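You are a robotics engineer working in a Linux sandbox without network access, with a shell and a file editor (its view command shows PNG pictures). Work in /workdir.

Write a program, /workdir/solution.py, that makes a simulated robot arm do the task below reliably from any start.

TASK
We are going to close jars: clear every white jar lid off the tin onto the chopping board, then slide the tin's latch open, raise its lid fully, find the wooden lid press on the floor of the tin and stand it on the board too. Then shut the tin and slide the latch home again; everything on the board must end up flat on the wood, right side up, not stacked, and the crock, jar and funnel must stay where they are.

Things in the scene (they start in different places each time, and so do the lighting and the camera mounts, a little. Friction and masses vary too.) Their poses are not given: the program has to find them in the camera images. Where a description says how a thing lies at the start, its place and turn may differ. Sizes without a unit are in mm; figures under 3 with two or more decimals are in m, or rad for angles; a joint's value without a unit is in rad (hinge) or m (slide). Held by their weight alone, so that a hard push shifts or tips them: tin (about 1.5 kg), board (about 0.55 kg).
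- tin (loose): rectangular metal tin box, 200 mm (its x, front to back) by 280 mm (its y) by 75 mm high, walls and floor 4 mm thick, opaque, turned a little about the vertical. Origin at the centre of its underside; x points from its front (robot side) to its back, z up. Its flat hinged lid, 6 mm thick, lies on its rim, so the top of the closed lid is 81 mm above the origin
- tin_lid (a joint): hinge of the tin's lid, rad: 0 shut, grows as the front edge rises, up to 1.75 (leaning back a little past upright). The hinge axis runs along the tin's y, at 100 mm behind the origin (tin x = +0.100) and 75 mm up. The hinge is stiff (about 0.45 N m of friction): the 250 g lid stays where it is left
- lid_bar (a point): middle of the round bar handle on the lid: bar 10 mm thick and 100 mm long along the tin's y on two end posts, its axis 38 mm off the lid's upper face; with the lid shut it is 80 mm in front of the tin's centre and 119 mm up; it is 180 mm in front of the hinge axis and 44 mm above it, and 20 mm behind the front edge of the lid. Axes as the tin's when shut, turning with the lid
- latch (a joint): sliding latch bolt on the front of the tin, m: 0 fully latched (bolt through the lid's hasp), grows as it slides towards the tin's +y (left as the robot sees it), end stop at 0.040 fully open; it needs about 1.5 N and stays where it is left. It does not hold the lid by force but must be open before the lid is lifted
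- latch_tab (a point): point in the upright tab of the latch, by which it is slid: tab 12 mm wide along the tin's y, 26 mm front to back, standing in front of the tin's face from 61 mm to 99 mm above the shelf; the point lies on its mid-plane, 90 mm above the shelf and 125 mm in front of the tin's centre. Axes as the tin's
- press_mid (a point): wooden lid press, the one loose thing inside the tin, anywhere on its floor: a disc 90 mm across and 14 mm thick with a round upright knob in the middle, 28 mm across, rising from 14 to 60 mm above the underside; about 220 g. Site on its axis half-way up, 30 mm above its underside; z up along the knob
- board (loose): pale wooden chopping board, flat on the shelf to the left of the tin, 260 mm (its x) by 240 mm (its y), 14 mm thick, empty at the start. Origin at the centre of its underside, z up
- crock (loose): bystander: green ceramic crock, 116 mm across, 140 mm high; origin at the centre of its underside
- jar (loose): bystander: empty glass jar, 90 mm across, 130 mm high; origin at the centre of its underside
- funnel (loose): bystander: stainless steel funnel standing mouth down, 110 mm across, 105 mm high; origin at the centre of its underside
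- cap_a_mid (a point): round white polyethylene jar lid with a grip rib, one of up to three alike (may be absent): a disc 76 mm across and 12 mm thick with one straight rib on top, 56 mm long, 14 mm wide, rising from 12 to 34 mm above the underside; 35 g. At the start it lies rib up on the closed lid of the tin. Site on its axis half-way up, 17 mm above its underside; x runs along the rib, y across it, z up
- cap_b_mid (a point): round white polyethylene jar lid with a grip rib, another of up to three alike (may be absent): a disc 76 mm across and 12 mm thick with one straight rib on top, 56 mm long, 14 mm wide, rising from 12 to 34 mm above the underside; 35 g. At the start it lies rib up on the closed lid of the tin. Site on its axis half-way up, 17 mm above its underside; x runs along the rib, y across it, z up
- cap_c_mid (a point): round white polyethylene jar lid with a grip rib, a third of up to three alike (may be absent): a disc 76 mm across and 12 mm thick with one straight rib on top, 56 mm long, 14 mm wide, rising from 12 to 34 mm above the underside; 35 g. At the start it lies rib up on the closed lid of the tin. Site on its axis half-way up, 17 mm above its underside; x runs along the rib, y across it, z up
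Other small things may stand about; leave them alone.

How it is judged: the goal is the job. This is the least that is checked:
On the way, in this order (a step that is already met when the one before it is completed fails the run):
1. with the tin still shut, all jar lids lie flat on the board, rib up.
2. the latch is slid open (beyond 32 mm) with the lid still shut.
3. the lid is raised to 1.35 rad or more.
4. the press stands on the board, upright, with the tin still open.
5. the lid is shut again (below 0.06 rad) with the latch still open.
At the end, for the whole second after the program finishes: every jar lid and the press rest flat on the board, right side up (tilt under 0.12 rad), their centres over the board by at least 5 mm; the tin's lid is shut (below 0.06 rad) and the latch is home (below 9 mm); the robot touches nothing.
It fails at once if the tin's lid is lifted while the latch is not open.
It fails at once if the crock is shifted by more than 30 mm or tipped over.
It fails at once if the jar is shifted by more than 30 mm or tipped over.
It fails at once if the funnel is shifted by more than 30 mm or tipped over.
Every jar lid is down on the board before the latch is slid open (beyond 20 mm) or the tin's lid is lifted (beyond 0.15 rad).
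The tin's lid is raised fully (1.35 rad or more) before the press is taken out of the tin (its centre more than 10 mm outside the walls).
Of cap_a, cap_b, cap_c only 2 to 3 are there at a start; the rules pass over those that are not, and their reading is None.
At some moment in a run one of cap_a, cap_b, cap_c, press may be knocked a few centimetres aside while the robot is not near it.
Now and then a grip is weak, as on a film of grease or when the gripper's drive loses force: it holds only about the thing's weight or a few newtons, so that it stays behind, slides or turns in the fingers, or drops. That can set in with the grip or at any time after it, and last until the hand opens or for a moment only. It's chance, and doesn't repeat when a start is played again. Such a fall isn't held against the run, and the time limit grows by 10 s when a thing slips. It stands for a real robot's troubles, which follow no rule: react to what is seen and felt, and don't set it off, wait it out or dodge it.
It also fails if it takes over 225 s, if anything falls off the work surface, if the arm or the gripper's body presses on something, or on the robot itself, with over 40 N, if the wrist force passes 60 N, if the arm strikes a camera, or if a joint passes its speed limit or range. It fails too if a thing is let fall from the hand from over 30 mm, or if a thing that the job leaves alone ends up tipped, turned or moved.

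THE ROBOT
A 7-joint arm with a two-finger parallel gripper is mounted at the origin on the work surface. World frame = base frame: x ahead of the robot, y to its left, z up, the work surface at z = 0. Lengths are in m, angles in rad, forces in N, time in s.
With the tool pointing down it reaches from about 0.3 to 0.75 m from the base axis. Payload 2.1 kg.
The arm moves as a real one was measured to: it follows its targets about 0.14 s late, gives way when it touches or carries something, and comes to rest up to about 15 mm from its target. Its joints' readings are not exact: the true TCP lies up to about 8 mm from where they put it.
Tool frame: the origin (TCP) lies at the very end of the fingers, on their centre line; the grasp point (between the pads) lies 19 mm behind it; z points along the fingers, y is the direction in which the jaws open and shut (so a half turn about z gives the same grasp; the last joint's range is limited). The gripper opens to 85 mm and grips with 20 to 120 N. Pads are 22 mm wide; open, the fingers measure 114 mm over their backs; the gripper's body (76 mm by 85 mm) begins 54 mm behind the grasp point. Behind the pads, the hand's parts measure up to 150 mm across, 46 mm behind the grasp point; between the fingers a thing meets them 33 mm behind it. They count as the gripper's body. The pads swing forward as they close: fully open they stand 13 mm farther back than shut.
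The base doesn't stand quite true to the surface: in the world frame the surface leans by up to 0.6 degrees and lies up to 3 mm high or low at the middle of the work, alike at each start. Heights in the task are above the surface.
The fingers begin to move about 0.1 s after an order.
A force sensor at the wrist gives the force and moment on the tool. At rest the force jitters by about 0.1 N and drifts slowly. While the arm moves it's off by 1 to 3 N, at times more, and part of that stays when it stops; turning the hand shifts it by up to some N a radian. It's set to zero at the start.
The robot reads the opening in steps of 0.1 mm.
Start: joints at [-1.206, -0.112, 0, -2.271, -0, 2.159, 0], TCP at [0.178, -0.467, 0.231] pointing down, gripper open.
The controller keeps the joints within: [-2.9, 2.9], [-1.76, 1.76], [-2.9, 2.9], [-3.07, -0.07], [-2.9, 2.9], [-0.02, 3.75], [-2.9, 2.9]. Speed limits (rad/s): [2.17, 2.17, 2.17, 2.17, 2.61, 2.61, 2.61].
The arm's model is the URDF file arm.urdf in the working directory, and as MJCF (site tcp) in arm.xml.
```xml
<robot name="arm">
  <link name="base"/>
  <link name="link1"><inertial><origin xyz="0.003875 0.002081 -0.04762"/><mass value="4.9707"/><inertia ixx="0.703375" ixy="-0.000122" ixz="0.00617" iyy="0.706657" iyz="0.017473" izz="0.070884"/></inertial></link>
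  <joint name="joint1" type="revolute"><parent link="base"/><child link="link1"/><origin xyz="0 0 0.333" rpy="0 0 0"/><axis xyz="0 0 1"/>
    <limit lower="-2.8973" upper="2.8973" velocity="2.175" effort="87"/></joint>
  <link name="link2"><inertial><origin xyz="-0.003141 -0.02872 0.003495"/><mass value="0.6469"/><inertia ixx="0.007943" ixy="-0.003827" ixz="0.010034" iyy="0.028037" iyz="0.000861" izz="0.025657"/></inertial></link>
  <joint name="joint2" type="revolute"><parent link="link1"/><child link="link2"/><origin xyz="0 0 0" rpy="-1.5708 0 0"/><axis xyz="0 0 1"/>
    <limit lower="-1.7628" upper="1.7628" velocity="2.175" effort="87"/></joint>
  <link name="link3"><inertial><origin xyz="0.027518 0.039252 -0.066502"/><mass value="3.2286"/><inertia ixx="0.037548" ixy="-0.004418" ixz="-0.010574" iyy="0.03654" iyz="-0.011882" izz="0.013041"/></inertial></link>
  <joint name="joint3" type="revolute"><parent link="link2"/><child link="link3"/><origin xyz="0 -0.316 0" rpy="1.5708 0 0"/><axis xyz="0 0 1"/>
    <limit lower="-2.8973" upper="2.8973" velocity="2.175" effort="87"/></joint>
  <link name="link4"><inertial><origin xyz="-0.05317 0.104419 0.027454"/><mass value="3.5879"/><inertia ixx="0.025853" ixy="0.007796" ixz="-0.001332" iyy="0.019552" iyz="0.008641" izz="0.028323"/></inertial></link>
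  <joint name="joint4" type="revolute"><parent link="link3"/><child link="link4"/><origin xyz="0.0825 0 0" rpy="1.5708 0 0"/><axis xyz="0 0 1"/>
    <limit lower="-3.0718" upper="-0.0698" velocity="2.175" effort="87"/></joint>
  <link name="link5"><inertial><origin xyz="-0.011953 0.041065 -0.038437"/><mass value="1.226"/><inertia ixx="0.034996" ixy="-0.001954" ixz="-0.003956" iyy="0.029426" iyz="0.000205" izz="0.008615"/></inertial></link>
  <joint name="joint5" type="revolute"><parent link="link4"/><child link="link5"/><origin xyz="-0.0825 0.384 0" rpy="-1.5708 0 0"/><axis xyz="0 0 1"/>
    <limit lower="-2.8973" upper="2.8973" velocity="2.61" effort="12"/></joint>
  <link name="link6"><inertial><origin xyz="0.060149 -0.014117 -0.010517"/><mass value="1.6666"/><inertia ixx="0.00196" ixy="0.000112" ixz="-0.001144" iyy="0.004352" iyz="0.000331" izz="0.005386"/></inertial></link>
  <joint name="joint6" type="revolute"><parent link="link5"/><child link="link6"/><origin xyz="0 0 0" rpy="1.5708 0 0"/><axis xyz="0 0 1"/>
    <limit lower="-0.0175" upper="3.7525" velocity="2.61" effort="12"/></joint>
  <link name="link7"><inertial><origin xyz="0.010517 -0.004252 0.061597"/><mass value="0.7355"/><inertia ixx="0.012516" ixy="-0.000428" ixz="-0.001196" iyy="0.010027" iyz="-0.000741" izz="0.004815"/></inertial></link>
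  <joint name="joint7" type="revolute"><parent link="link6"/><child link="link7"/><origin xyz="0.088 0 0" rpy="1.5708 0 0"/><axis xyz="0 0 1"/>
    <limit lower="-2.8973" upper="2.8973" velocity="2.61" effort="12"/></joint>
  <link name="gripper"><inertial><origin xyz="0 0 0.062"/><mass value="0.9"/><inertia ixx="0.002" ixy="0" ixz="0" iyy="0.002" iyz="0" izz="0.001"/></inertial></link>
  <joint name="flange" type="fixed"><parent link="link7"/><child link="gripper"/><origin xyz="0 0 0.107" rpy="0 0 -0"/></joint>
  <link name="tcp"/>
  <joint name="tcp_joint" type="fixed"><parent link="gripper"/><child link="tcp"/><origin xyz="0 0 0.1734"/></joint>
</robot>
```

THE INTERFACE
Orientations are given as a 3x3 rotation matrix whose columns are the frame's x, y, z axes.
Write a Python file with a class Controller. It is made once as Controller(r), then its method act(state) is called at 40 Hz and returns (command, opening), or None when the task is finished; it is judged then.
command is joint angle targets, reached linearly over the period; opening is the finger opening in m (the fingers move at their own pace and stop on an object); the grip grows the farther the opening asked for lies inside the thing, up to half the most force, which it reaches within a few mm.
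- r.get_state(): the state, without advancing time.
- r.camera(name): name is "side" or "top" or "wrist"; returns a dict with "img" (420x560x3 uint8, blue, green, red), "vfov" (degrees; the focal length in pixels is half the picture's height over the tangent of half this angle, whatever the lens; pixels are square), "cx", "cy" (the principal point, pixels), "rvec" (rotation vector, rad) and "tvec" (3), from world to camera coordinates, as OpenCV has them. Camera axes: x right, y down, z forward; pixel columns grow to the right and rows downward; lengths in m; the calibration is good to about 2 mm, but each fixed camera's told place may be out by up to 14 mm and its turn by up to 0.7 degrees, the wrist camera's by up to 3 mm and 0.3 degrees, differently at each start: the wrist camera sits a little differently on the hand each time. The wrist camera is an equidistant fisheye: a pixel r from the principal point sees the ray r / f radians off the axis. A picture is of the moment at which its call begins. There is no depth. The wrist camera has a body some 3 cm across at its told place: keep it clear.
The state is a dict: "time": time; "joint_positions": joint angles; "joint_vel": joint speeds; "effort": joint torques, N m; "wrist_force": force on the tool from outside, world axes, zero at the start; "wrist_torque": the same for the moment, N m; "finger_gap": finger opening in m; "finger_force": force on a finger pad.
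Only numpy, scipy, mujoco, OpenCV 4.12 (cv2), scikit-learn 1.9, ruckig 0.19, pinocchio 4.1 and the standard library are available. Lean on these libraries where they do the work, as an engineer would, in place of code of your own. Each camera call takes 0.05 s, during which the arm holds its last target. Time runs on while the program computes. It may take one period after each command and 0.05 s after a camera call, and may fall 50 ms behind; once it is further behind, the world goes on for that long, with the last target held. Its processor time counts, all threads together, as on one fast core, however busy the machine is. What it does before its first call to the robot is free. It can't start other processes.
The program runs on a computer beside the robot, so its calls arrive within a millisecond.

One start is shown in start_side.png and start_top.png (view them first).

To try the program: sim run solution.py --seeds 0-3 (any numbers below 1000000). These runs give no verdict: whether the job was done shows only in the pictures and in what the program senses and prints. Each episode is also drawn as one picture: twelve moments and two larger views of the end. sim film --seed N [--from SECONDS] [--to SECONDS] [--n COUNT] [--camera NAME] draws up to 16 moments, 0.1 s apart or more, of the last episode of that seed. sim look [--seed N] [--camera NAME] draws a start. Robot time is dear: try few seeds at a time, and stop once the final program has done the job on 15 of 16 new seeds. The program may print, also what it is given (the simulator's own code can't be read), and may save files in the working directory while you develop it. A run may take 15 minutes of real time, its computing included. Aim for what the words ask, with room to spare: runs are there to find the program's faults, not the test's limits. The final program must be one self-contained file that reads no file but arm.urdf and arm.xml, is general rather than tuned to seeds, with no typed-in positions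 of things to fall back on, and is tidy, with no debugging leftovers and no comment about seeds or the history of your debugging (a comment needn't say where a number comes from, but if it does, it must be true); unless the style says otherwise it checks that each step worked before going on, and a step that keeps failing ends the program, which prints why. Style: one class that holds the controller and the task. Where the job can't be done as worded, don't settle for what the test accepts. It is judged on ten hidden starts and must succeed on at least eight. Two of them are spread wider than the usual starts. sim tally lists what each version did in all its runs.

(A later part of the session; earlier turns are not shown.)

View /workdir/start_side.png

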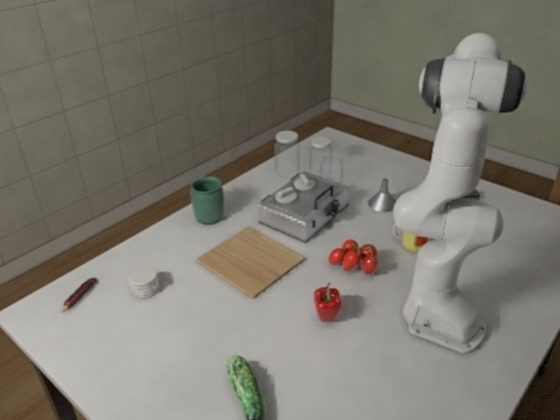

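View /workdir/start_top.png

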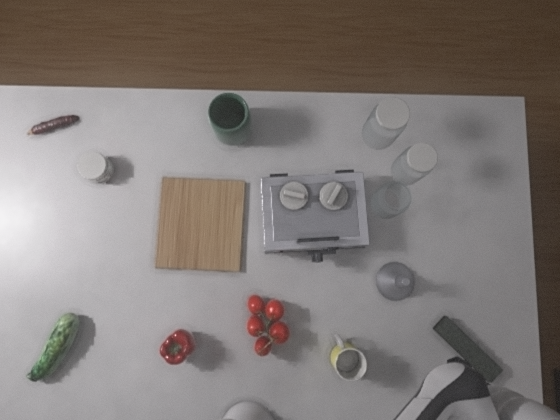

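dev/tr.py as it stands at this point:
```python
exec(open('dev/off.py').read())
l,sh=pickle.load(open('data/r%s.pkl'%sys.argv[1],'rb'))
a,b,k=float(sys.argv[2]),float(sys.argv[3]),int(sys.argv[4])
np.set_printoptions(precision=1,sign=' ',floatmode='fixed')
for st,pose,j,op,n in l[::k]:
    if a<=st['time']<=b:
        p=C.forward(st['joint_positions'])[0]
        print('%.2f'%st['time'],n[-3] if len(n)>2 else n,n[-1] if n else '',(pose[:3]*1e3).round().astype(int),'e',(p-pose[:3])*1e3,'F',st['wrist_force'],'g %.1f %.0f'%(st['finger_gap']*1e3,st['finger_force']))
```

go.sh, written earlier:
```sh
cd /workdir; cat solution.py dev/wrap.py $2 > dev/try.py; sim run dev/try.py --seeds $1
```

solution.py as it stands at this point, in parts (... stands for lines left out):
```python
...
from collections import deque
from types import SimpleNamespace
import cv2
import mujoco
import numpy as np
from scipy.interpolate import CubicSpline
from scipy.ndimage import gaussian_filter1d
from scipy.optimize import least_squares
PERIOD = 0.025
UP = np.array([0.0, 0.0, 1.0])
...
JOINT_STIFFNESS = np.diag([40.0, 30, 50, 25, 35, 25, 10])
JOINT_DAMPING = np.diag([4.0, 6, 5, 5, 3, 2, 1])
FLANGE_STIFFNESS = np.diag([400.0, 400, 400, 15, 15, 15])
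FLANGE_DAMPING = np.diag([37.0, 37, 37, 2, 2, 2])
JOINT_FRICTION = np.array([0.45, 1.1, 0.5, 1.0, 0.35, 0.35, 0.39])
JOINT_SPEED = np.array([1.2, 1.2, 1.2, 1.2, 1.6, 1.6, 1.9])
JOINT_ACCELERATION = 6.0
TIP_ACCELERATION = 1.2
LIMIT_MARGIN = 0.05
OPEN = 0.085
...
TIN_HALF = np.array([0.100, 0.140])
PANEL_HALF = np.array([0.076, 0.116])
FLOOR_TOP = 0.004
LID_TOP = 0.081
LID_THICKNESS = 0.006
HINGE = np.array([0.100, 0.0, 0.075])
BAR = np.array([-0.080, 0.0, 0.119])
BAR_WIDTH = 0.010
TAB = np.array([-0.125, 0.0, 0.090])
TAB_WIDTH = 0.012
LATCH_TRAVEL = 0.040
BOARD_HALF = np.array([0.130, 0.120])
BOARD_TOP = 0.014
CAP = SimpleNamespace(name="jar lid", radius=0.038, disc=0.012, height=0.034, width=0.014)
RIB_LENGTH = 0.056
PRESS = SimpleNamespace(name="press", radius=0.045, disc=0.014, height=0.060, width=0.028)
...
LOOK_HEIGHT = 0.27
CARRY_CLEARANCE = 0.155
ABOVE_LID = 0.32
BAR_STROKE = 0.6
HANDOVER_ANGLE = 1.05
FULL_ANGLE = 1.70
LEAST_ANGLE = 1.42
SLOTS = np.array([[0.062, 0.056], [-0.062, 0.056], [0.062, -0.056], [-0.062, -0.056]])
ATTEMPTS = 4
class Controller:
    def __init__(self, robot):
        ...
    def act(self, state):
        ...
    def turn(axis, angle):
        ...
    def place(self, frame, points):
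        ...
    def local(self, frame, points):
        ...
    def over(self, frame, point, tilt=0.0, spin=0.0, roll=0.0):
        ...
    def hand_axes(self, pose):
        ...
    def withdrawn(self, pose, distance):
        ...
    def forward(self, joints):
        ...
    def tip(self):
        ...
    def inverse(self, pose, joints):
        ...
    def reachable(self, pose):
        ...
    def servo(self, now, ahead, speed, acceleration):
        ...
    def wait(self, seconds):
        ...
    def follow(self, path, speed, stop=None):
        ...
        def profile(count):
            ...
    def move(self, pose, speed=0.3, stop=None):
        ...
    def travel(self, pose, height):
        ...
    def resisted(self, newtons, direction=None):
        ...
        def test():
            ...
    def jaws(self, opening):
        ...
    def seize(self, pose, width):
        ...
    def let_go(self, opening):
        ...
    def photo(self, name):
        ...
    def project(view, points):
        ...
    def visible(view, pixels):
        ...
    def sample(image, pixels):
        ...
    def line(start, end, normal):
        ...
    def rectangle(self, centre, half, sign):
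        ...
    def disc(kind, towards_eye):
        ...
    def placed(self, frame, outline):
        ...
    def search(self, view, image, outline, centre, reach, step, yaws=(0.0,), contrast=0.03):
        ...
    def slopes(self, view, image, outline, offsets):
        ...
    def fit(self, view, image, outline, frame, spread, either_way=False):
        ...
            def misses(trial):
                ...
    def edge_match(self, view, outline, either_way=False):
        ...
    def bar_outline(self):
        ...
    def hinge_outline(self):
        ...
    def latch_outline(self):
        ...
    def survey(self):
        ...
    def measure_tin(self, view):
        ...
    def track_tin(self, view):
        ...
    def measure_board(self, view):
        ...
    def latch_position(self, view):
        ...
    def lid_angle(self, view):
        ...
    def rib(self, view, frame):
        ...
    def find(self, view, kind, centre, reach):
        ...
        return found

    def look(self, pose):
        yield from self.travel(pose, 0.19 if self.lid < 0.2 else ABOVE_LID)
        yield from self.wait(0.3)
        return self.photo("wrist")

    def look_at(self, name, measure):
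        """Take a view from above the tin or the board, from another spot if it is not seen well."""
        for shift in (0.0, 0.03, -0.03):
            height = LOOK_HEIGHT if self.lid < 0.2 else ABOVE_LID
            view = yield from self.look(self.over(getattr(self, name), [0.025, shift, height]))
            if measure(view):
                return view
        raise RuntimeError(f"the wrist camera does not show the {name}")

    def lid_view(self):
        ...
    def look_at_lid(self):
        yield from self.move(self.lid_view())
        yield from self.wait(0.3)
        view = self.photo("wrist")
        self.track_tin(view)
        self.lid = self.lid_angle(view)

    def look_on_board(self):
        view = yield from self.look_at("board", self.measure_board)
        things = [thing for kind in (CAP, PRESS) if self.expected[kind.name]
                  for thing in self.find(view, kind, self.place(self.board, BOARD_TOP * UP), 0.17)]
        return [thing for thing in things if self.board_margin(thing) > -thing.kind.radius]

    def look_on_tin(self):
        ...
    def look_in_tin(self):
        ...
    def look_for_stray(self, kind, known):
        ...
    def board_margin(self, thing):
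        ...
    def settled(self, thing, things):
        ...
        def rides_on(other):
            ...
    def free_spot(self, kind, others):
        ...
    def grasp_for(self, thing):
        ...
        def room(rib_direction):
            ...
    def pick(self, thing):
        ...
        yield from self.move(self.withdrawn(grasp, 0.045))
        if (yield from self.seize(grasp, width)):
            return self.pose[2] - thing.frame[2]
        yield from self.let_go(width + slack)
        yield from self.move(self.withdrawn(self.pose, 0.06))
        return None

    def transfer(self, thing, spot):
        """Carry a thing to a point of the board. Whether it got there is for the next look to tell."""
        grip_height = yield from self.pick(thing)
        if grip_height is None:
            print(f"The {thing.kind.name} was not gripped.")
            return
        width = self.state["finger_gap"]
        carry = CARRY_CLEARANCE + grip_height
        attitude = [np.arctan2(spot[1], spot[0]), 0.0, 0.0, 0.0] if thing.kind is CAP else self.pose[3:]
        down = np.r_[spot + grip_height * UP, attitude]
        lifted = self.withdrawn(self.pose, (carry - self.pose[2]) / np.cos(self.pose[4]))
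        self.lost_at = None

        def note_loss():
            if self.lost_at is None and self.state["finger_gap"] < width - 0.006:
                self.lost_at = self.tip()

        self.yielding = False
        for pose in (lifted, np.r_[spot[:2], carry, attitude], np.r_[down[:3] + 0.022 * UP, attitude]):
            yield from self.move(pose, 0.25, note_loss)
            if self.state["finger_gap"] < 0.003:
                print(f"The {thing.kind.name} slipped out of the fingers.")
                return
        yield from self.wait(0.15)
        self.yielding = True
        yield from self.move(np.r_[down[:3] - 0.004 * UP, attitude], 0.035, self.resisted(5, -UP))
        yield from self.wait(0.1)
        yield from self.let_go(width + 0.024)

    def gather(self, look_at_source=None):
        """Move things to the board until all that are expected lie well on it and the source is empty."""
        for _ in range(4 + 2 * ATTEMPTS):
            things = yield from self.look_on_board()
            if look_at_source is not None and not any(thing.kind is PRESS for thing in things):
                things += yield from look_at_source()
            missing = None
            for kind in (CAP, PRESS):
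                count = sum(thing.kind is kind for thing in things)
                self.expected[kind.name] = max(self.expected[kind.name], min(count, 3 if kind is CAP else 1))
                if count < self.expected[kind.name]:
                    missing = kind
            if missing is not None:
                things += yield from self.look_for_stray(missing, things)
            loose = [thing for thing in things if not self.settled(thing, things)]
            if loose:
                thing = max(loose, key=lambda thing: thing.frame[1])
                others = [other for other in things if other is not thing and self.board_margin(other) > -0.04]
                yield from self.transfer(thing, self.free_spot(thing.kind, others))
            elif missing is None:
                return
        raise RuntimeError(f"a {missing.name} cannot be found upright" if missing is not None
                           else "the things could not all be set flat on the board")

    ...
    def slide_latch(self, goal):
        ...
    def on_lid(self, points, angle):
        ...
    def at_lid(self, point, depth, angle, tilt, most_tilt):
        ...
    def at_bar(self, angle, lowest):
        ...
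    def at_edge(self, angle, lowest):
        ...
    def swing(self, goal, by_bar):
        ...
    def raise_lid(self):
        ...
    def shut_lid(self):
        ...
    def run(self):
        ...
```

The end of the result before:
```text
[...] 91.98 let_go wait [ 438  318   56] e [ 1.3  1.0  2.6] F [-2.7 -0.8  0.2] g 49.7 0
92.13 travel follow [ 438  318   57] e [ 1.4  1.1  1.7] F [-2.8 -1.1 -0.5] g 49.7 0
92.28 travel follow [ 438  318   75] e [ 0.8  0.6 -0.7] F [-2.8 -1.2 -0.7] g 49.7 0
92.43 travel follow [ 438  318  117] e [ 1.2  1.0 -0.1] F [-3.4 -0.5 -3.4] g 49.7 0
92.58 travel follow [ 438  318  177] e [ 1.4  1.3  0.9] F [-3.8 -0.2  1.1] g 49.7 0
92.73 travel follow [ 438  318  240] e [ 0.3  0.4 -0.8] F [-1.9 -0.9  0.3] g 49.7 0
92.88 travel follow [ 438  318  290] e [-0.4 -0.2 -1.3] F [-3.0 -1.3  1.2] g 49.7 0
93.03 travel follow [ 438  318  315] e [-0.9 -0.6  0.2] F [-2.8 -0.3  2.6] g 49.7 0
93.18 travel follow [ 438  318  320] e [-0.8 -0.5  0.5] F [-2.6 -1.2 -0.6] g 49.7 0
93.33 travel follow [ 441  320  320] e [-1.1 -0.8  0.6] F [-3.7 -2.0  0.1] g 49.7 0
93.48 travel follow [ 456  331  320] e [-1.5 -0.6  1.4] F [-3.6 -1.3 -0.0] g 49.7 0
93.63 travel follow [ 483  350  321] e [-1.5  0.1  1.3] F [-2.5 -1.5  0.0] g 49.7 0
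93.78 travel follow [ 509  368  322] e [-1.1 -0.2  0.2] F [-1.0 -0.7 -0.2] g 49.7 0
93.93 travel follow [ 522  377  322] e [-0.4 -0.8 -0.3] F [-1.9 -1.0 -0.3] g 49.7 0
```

```bash
cd /workdir; python3 dev/tr.py 4605_903 39.2 41.5 2;  python3 dev/tr.py 4605_903 48 52 6
```

```text
39.21 transfer follow [ 460  355  173] e [-0.7 -1.2  1.4] F [-4.9 -1.3 -0.9] g 12.4 61
39.26 transfer follow [ 455  370  173] e [-0.6 -1.0  0.7] F [-4.2 -1.9 -1.7] g 12.4 61
39.31 transfer follow [ 450  383  173] e [-0.6 -0.7  0.1] F [-4.3 -1.7 -0.9] g 12.4 61
39.36 transfer follow [ 446  395  173] e [-0.7 -0.5 -0.3] F [-4.3 -1.7  0.0] g 12.4 61
39.41 transfer follow [ 443  405  173] e [-0.8 -0.3 -0.5] F [-3.9 -2.7 -0.1] g 12.4 61
39.46 transfer follow [ 440  413  173] e [-0.8 -0.2 -0.3] F [-4.9 -1.4  0.3] g 12.4 61
39.51 transfer follow [ 438  419  173] e [-0.9 -0.1  0.0] F [-4.4 -2.3 -0.8] g 12.4 61
39.56 transfer follow [ 436  424  173] e [-0.9 -0.1  0.4] F [-3.3 -2.4 -0.4] g 12.4 61
39.61 transfer follow [ 435  427  173] e [-0.8 -0.1  0.8] F [-3.1 -2.0 -0.1] g 12.4 61
39.66 transfer follow [ 434  429  173] e [-0.7 -0.1  1.0] F [-3.4 -2.6  0.0] g 12.4 61
39.71 transfer follow [ 434  430  173] e [-0.6 -0.1  1.0] F [-3.1 -3.0 -0.2] g 12.4 61
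39.76 transfer follow [ 434  430  173] e [-0.6 -0.4  0.8] F [-3.6 -3.7 -0.3] g 12.4 61
39.81 transfer follow [ 434  430  173] e [-0.5 -0.5  0.7] F [-3.3 -3.7 -0.3] g 12.4 61
39.86 transfer follow [ 434  430  173] e [-0.5 -0.6  0.6] F [-2.9 -3.2  1.2] g 12.4 61
39.91 transfer follow [ 434  430  171] e [-0.6 -0.7  0.7] F [-2.8 -3.6  2.1] g 12.4 61
39.96 transfer follow [ 434  430  167] e [-0.5 -0.5  0.6] F [-3.8 -3.2  1.8] g 12.4 61
40.01 transfer follow [ 434  430  160] e [-0.1 -0.2  0.4] F [-3.3 -3.3  1.6] g 12.4 61
40.06 transfer follow [ 434  430  150] e [ 0.3  0.2 -0.0] F [-3.4 -2.3  1.2] g 12.4 61
40.11 transfer follow [ 434  430  138] e [ 0.5  0.5 -0.5] F [-3.7 -4.1  1.0] g 12.4 61
40.16 transfer follow [ 434  430  125] e [ 0.6  0.5 -0.8] F [-4.0 -3.5  0.3] g 12.4 61
40.21 transfer follow [ 434  430  111] e [ 0.5  0.5 -0.9] F [-2.5 -3.3  0.3] g 12.4 61
40.26 transfer follow [ 434  430   97] e [ 0.5  0.4 -0.7] F [-4.2 -2.1 -0.3] g 12.4 61
40.31 transfer follow [ 434  430   84] e [ 0.4  0.4 -0.3] F [-3.0 -2.0 -2.3] g 12.4 61
40.36 transfer follow [ 434  430   74] e [ 0.4  0.3  0.2] F [-2.9 -3.3 -1.9] g 12.4 61
40.41 transfer follow [ 434  430   65] e [ 0.5  0.7  2.2] F [-10.6  -7.9  25.2] g 12.5 67
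40.46 transfer follow [ 434  430   60] e [ 1.6  2.0  9.0] F [-2.7 -2.6  1.6] g 12.4 61
40.51 transfer follow [ 434  430   57] e [  1.7   2.1  11.6] F [-3.6 -3.5  5.4] g 12.4 62
40.56 transfer follow [ 434  430   56] e [  1.4   2.2  11.9] F [-5.2 -5.7 13.5] g 12.4 64
40.61 gather wait [ 434  430   56] e [  1.4   2.1  11.8] F [-5.6 -5.0 14.4] g 12.4 64
40.66 gather wait [ 434  430   56] e [  1.4   2.1  11.8] F [-5.7 -5.2 15.9] g 12.4 64
40.71 gather wait [ 434  430   56] e [  1.3   2.0  11.6] F [-6.5 -5.1 17.2] g 12.4 64
40.76 transfer follow [ 434  430   56] e [  1.3   2.0  11.6] F [-6.7 -4.9 18.2] g 12.5 64
40.81 transfer follow [ 434  430   56] e [  1.3   2.0  11.5] F [-7.5 -5.2 20.1] g 12.5 65
40.86 transfer follow [ 434  430   55] e [  1.2   2.0  11.8] F [-8.4 -5.9 22.8] g 12.5 65
40.91 gather wait [ 434  430   54] e [  1.2   2.0  12.7] F [-9.1 -6.4 24.4] g 12.5 66
40.96 gather wait [ 434  430   54] e [  1.2   2.1  12.7] F [-9.0 -6.8 25.1] g 12.5 66
41.01 let_go wait [ 434  430   54] e [  1.1   2.0  12.7] F [-9.3 -6.6 25.1] g 12.5 66
41.06 let_go wait [ 434  430   54] e [  1.1   2.0  12.7] F [-9.1 -6.7 25.0] g 12.5 66
41.11 let_go wait [ 434  430   54] e [  1.1   2.1  12.7] F [-9.1 -6.7 25.1] g 12.5 66
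41.16 let_go wait [ 434  430   54] e [  0.8   1.6  11.0] F [-2.9 -3.3  3.4] g 18.4 0
41.21 let_go wait [ 434  430   54] e [-0.7 -0.1  4.8] F [-4.1 -3.2  1.9] g 25.8 0
41.26 let_go wait [ 434  430   54] e [-1.8 -1.4 -2.8] F [-3.5 -4.2  4.2] g 33.2 2
41.31 let_go wait [ 434  430   54] e [-2.4 -2.0 -8.6] F [-2.3 -2.8 -1.6] g 36.3 0
41.36 let_go wait [ 434  430   54] e [ -3.2  -2.9 -12.2] F [-3.6 -3.5 -2.2] g 36.3 0
41.41 let_go wait [ 434  430   54] e [ -3.4  -3.1 -12.7] F [-3.7 -3.9 -1.0] g 36.3 0
41.46 travel follow [ 434  430   54] e [ -2.4  -2.2 -11.4] F [-2.8 -3.8 -1.5] g 36.3 0
48.06 seize follow [ 438   12   85] e [-0.4 -0.2 -0.1] F [-2.8 -1.1 -0.5] g 40.0 0
48.21 seize wait [ 438   12   85] e [-0.5 -0.1 -0.1] F [-2.4 -1.2  0.2] g 37.5 0
48.36 seize wait [ 438   12   85] e [-0.5 -0.1 -0.2] F [-2.6 -1.1  0.4] g 15.4 0
48.51 seize wait [ 438   12   85] e [-0.4 -0.0  0.1] F [-4.0 -1.0  1.3] g 10.4 62
48.66 slide_latch follow [ 438   12   85] e [-0.5 -0.0  0.9] F [-4.5 -0.8  3.8] g 10.4 62
48.81 slide_latch follow [ 438   12   81] e [-0.4 -0.0  4.1] F [-5.7 -0.8  5.3] g 10.4 63
48.96 slide_latch follow [ 438   12   80] e [-0.4 -0.0  5.0] F [-5.8 -0.9  6.6] g 10.4 63
49.11 slide_latch follow [ 438   12   80] e [-0.5 -0.3  5.0] F [-5.5 -2.3  6.7] g 10.4 63
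49.26 slide_latch follow [ 438   15   80] e [-0.6 -0.6  4.9] F [-5.6 -2.0  6.4] g 10.4 63
49.41 slide_latch follow [ 439   20   80] e [-0.6 -0.4  4.9] F [-4.3 -2.9  6.3] g 10.4 63
49.56 slide_latch follow [ 440   27   80] e [-0.6 -0.6  5.0] F [-4.8 -2.3  7.4] g 10.4 63
49.71 slide_latch follow [ 441   35   80] e [-0.6 -0.6  5.0] F [-5.2 -2.5  8.2] g 10.4 63
49.86 slide_latch follow [ 442   43   80] e [-0.6 -0.4  5.0] F [-5.8 -1.6  7.6] g 10.4 63
50.01 slide_latch follow [ 442   49   80] e [-0.7 -0.4  5.1] F [-5.3 -1.6  7.9] g 10.4 63
50.16 slide_latch follow [ 443   53   80] e [-0.5 -1.3  5.0] F [-6.1 -3.1  9.1] g 10.4 63
50.31 slide_latch follow [ 443   55   80] e [-0.6 -2.7  5.1] F [-5.5 -4.2  7.8] g 10.4 63
50.46 run wait [ 443   55   80] e [-0.6 -2.7  5.1] F [-4.4 -4.1  6.6] g 10.4 63
50.61 slide_latch follow [ 443   55   80] e [-0.5 -2.6  5.1] F [-4.8 -4.2  7.2] g 10.4 63
50.76 slide_latch follow [ 443   54   82] e [-0.4 -1.7  3.2] F [-2.8 -3.0  3.9] g 10.4 62
50.91 slide_latch follow [ 442   53   85] e [-0.1 -0.2  0.4] F [-1.0 -2.6 -0.4] g 10.4 62
51.06 let_go wait [ 442   53   86] e [-0.0 -0.1  0.1] F [-1.2 -2.2 -1.5] g 10.4 62
51.21 let_go wait [ 442   53   86] e [-0.7 -0.2 -0.3] F [-2.8 -1.2  0.3] g 23.7 0
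51.36 let_go wait [ 442   53   86] e [-0.5 -0.1 -0.2] F [-2.6 -1.1 -0.0] g 39.9 0
51.51 slide_latch follow [ 442   53   86] e [-0.3 -0.2 -0.4] F [-2.6 -0.9 -1.4] g 40.0 0
51.66 slide_latch follow [ 442   53  101] e [ 0.7 -0.0 -1.8] F [-3.5 -0.8 -2.8] g 40.0 0
51.81 slide_latch follow [ 442   53  130] e [ 1.9  0.1 -1.8] F [-1.9 -1.6  1.3] g 40.0 0
51.96 slide_latch follow [ 442   53  145] e [ 0.3 -0.1 -0.9] F [-3.5 -1.2  0.3] g 40.0 0
```

```bash
cd /workdir; sim film --seed 0 --from 37 --to 42.4 --n 16 --camera wrist
```

```text
picture: /workdir/pics/part_0_0.png
```

View /workdir/pics/part_0_0.png

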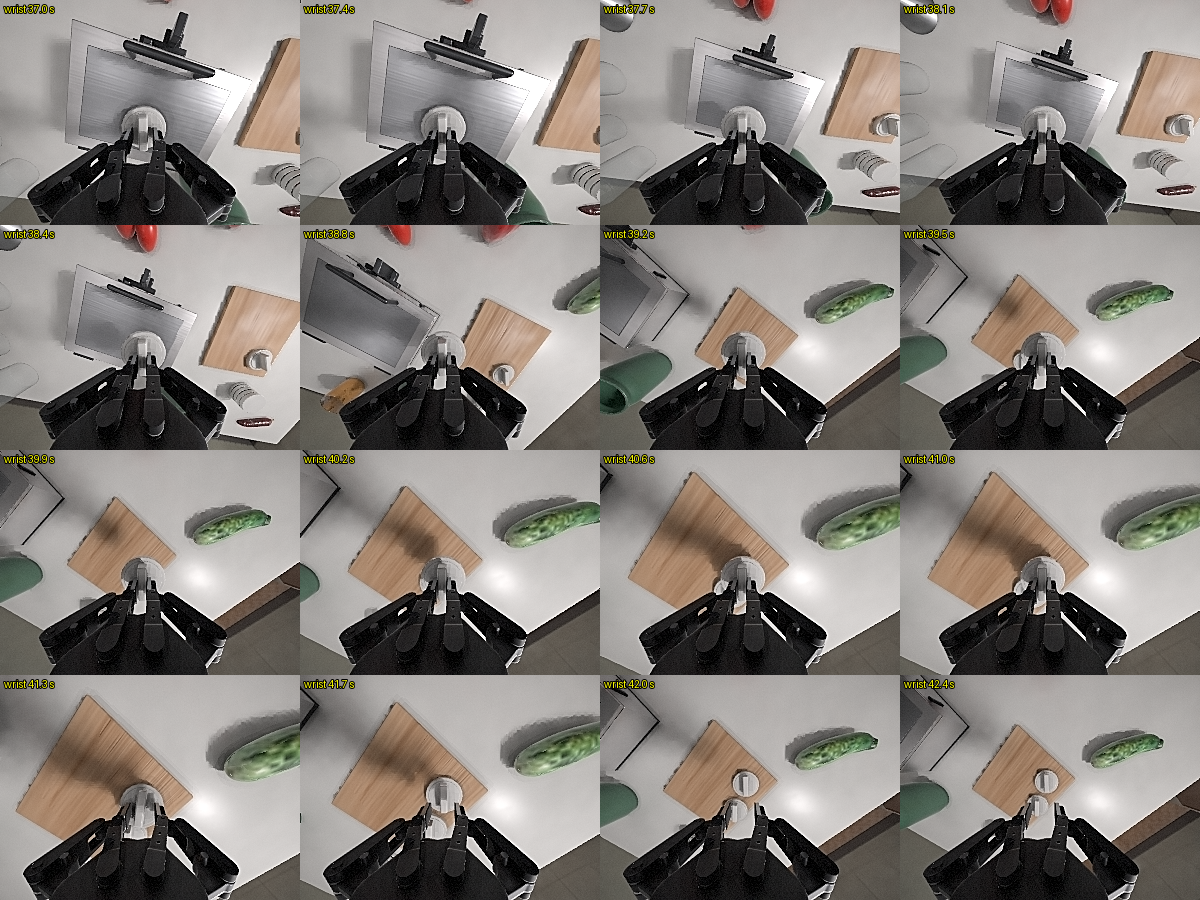

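```bash
cd /workdir; python3 - <<'E'
exec(open('dev/ed.py').read())
cut("    def transfer","    def gather",'''    def carry(self, pose):
        """Move with a thing in the hand; whether it is still there. Notes where it was lost."""
        def note_loss():
            if self.lost_at is None and self.state["finger_gap"] < 0.008:
                self.lost_at = self.tip()

        self.yielding = False
        yield from self.move(pose, 0.25, note_loss)
        return self.state["finger_gap"] > 0.003

    def transfer(self, thing, others):
        """Carry a thing to a free spot of the board. Whether it got there is for the next look to tell."""
        grip_height = yield from self.pick(thing)
        if grip_height is None:
            print(f"The {thing.kind.name} was not gripped.")
            return
        self.lost_at = None
        width, height = self.state["finger_gap"], CARRY_CLEARANCE + grip_height
        attitude = self.pose[3:] if thing.kind is PRESS else np.r_[self.board[3], 0.0, 0.0, 0.0]
        held = yield from self.carry(self.withdrawn(self.pose, (height - self.pose[2]) / np.cos(self.pose[4])))
        for attempt in range(ATTEMPTS):
            spot = self.free_spot(thing.kind, others)
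            level = spot[2] + grip_height
            tallest = max([CAP.disc] + [other.kind.height for other in others])
            for z in (height, level + tallest + 0.012):
                held = held and (yield from self.carry(np.r_[spot[:2], z, attitude]))
            if held:
                yield from self.wait(0.15)
                self.yielding = True
                yield from self.move(np.r_[spot[:2], level - 0.004, attitude], 0.045, self.resisted(5, -UP))
                yield from self.wait(0.1)
                # An early touch is another thing in the way or, if the spot proves clear, a slide in the fingers.
                if self.tip()[2] - level < (0.022 if attempt else 0.007):
                    yield from self.let_go(width + 0.024)
                    return
                print(f"The {thing.kind.name} touched down too early.")
                held = yield from self.carry(np.r_[spot[:2], height, attitude])
            if not held:
                print(f"The {thing.kind.name} slipped out of the fingers.")
                return
            others = yield from self.look_on_board(tilt=0.25)
        raise RuntimeError(f"the {thing.kind.name} cannot be set down")

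''')
rep("self.transfer(thing, self.free_spot(thing.kind, others))","self.transfer(thing, others)")
rep("def look_at(self, name, measure):","def look_at(self, name, measure, tilt=0.0):")
rep("height = LOOK_HEIGHT if self.lid < 0.2 else ABOVE_LID\n","height = LOOK_HEIGHT if self.lid < 0.2 and not tilt else ABOVE_LID\n")
rep("[0.025, shift, height]))","[0.025, shift, height], tilt))")
rep('''    def look_on_board(self):
        view = yield from self.look_at("board", self.measure_board)''','''    def look_on_board(self, tilt=0.0):
        """The things on the board. A tilt takes a thing in the hand out of the line of sight."""
        view = yield from self.look_at("board", self.measure_board, tilt)''')
save()
E
sh dev/go.sh 1-4
```

```text
seed 1: ran (56.58 s, 0.68 s of it while the program computed)
  peaks (forces smoothed over 0.04 s; joint_speed as a share of its limit): {'wrist_N': 15.58, 'joint_speed': 0.68}
  printed:
    29.3 latch -0.008499999999999999 [0.5479 0.016  0.0033 0.1093]
    37.2 latch 0.030500000000000034 [0.5496 0.0173 0.0098 0.13  ]
    42.5 latch 0.054500000000000055 [0.5469 0.0605 0.0062 0.1205]
    47.7 latch 0.007000000000000015 [0.5495 0.0396 0.0044 0.1187]
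    55.1 latch 0.015000000000000022 [0.5491 0.0466 0.0073 0.0417]
    55.1 Stopped: the latch does not slide all the way.
    55.1 tag 5721_523 tin [0.5491 0.0466 0.0073 0.0417] board [ 0.4843  0.3408  0.0023 -0.0122]
seed 2: ran (75.48 s, 1.15 s of it while the program computed)
  peaks (forces smoothed over 0.04 s; joint_speed as a share of its limit): {'wrist_N': 15.66, 'joint_speed': 0.73}
  printed:
    30.0 latch 0.002500000000000011 [ 0.6014 -0.1122  0.0002 -0.0988]
    37.8 latch 0.04050000000000004 [ 0.6018 -0.1122  0.0005 -0.0992]
    48.6 lid 1.0200000000000002 [ 0.6054 -0.114   0.0005 -0.0977]
    56.6 lid 1.6700000000000004 [ 0.6054 -0.1139  0.0005 -0.0967]
    73.9 Stopped: the pose [ 0.739 -0.038  0.302 -0.098 -0.099  1.571  0.038] is out of reach.
    73.9 tag 8623_f65 tin [ 0.6054 -0.114   0.0005 -0.0976] board [ 0.546   0.2583  0.0016 -0.0725]
seed 3: ran (80.85 s, 1.52 s of it while the program computed)
  peaks (forces smoothed over 0.04 s; joint_speed as a share of its limit): {'wrist_N': 16.75, 'joint_speed': 0.73}
  printed:
    29.9 latch 0.002500000000000011 [ 0.5404 -0.1643  0.0011  0.0236]
    37.4 latch 0.03900000000000004 [ 0.5406 -0.1643  0.0012  0.0263]
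    47.7 lid 1.0200000000000002 [ 0.5464 -0.1669  0.0012  0.0207]
    55.6 lid 1.7300000000000002 [ 0.5482 -0.1679  0.0012  0.0043]
    67.7 The press touched down too early.
    79.3 Stopped: the pose [ 0.7   -0.075  0.298  0.004 -0.219  1.571 -0.098] is out of reach.
    79.3 tag 4454_47d tin [ 0.5482 -0.168   0.0012  0.0042] board [ 0.466   0.1939  0.0014 -0.0527]
seed 4: ran (115.48 s, 1.61 s of it while the program computed)
  peaks (forces smoothed over 0.04 s; joint_speed as a share of its limit): {'wrist_N': 16.5, 'joint_speed': 0.73}
  printed:
    39.4 latch 0.0005000000000000091 [ 0.5551 -0.1435 -0.0018 -0.0981]
    47.1 latch 0.03850000000000004 [ 0.5552 -0.1434 -0.0015 -0.0988]
    57.5 lid 1.0200000000000002 [ 0.5612 -0.1461 -0.0015 -0.0909]
    65.9 lid 1.7200000000000002 [ 0.5629 -0.1465 -0.0015 -0.099 ]
    92.6 lid 0.9900000000000002 [ 0.5648 -0.1459 -0.0015 -0.1053]
    102.4 lid -0.009999999999999995 [ 0.5708 -0.1468 -0.0015 -0.1028]
    104.5 latch 0.03850000000000004 [ 0.566  -0.1454 -0.0014 -0.1039]
    112.2 latch -0.0004999999999999918 [ 0.5661 -0.1458 -0.0017 -0.1026]
    113.9 Done.
    113.9 tag 3242_0a8 tin [ 0.5661 -0.1458 -0.0017 -0.1026] board [ 0.4651  0.1979 -0.0019 -0.0486]
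seed 1 drawn, picture: /workdir/pics/film_9_1.png
seed 2 drawn, picture: /workdir/pics/film_9_2.png
seed 3 drawn, picture: /workdir/pics/film_9_3.png
seed 4 drawn, picture: /workdir/pics/film_9_4.png
4 run
```

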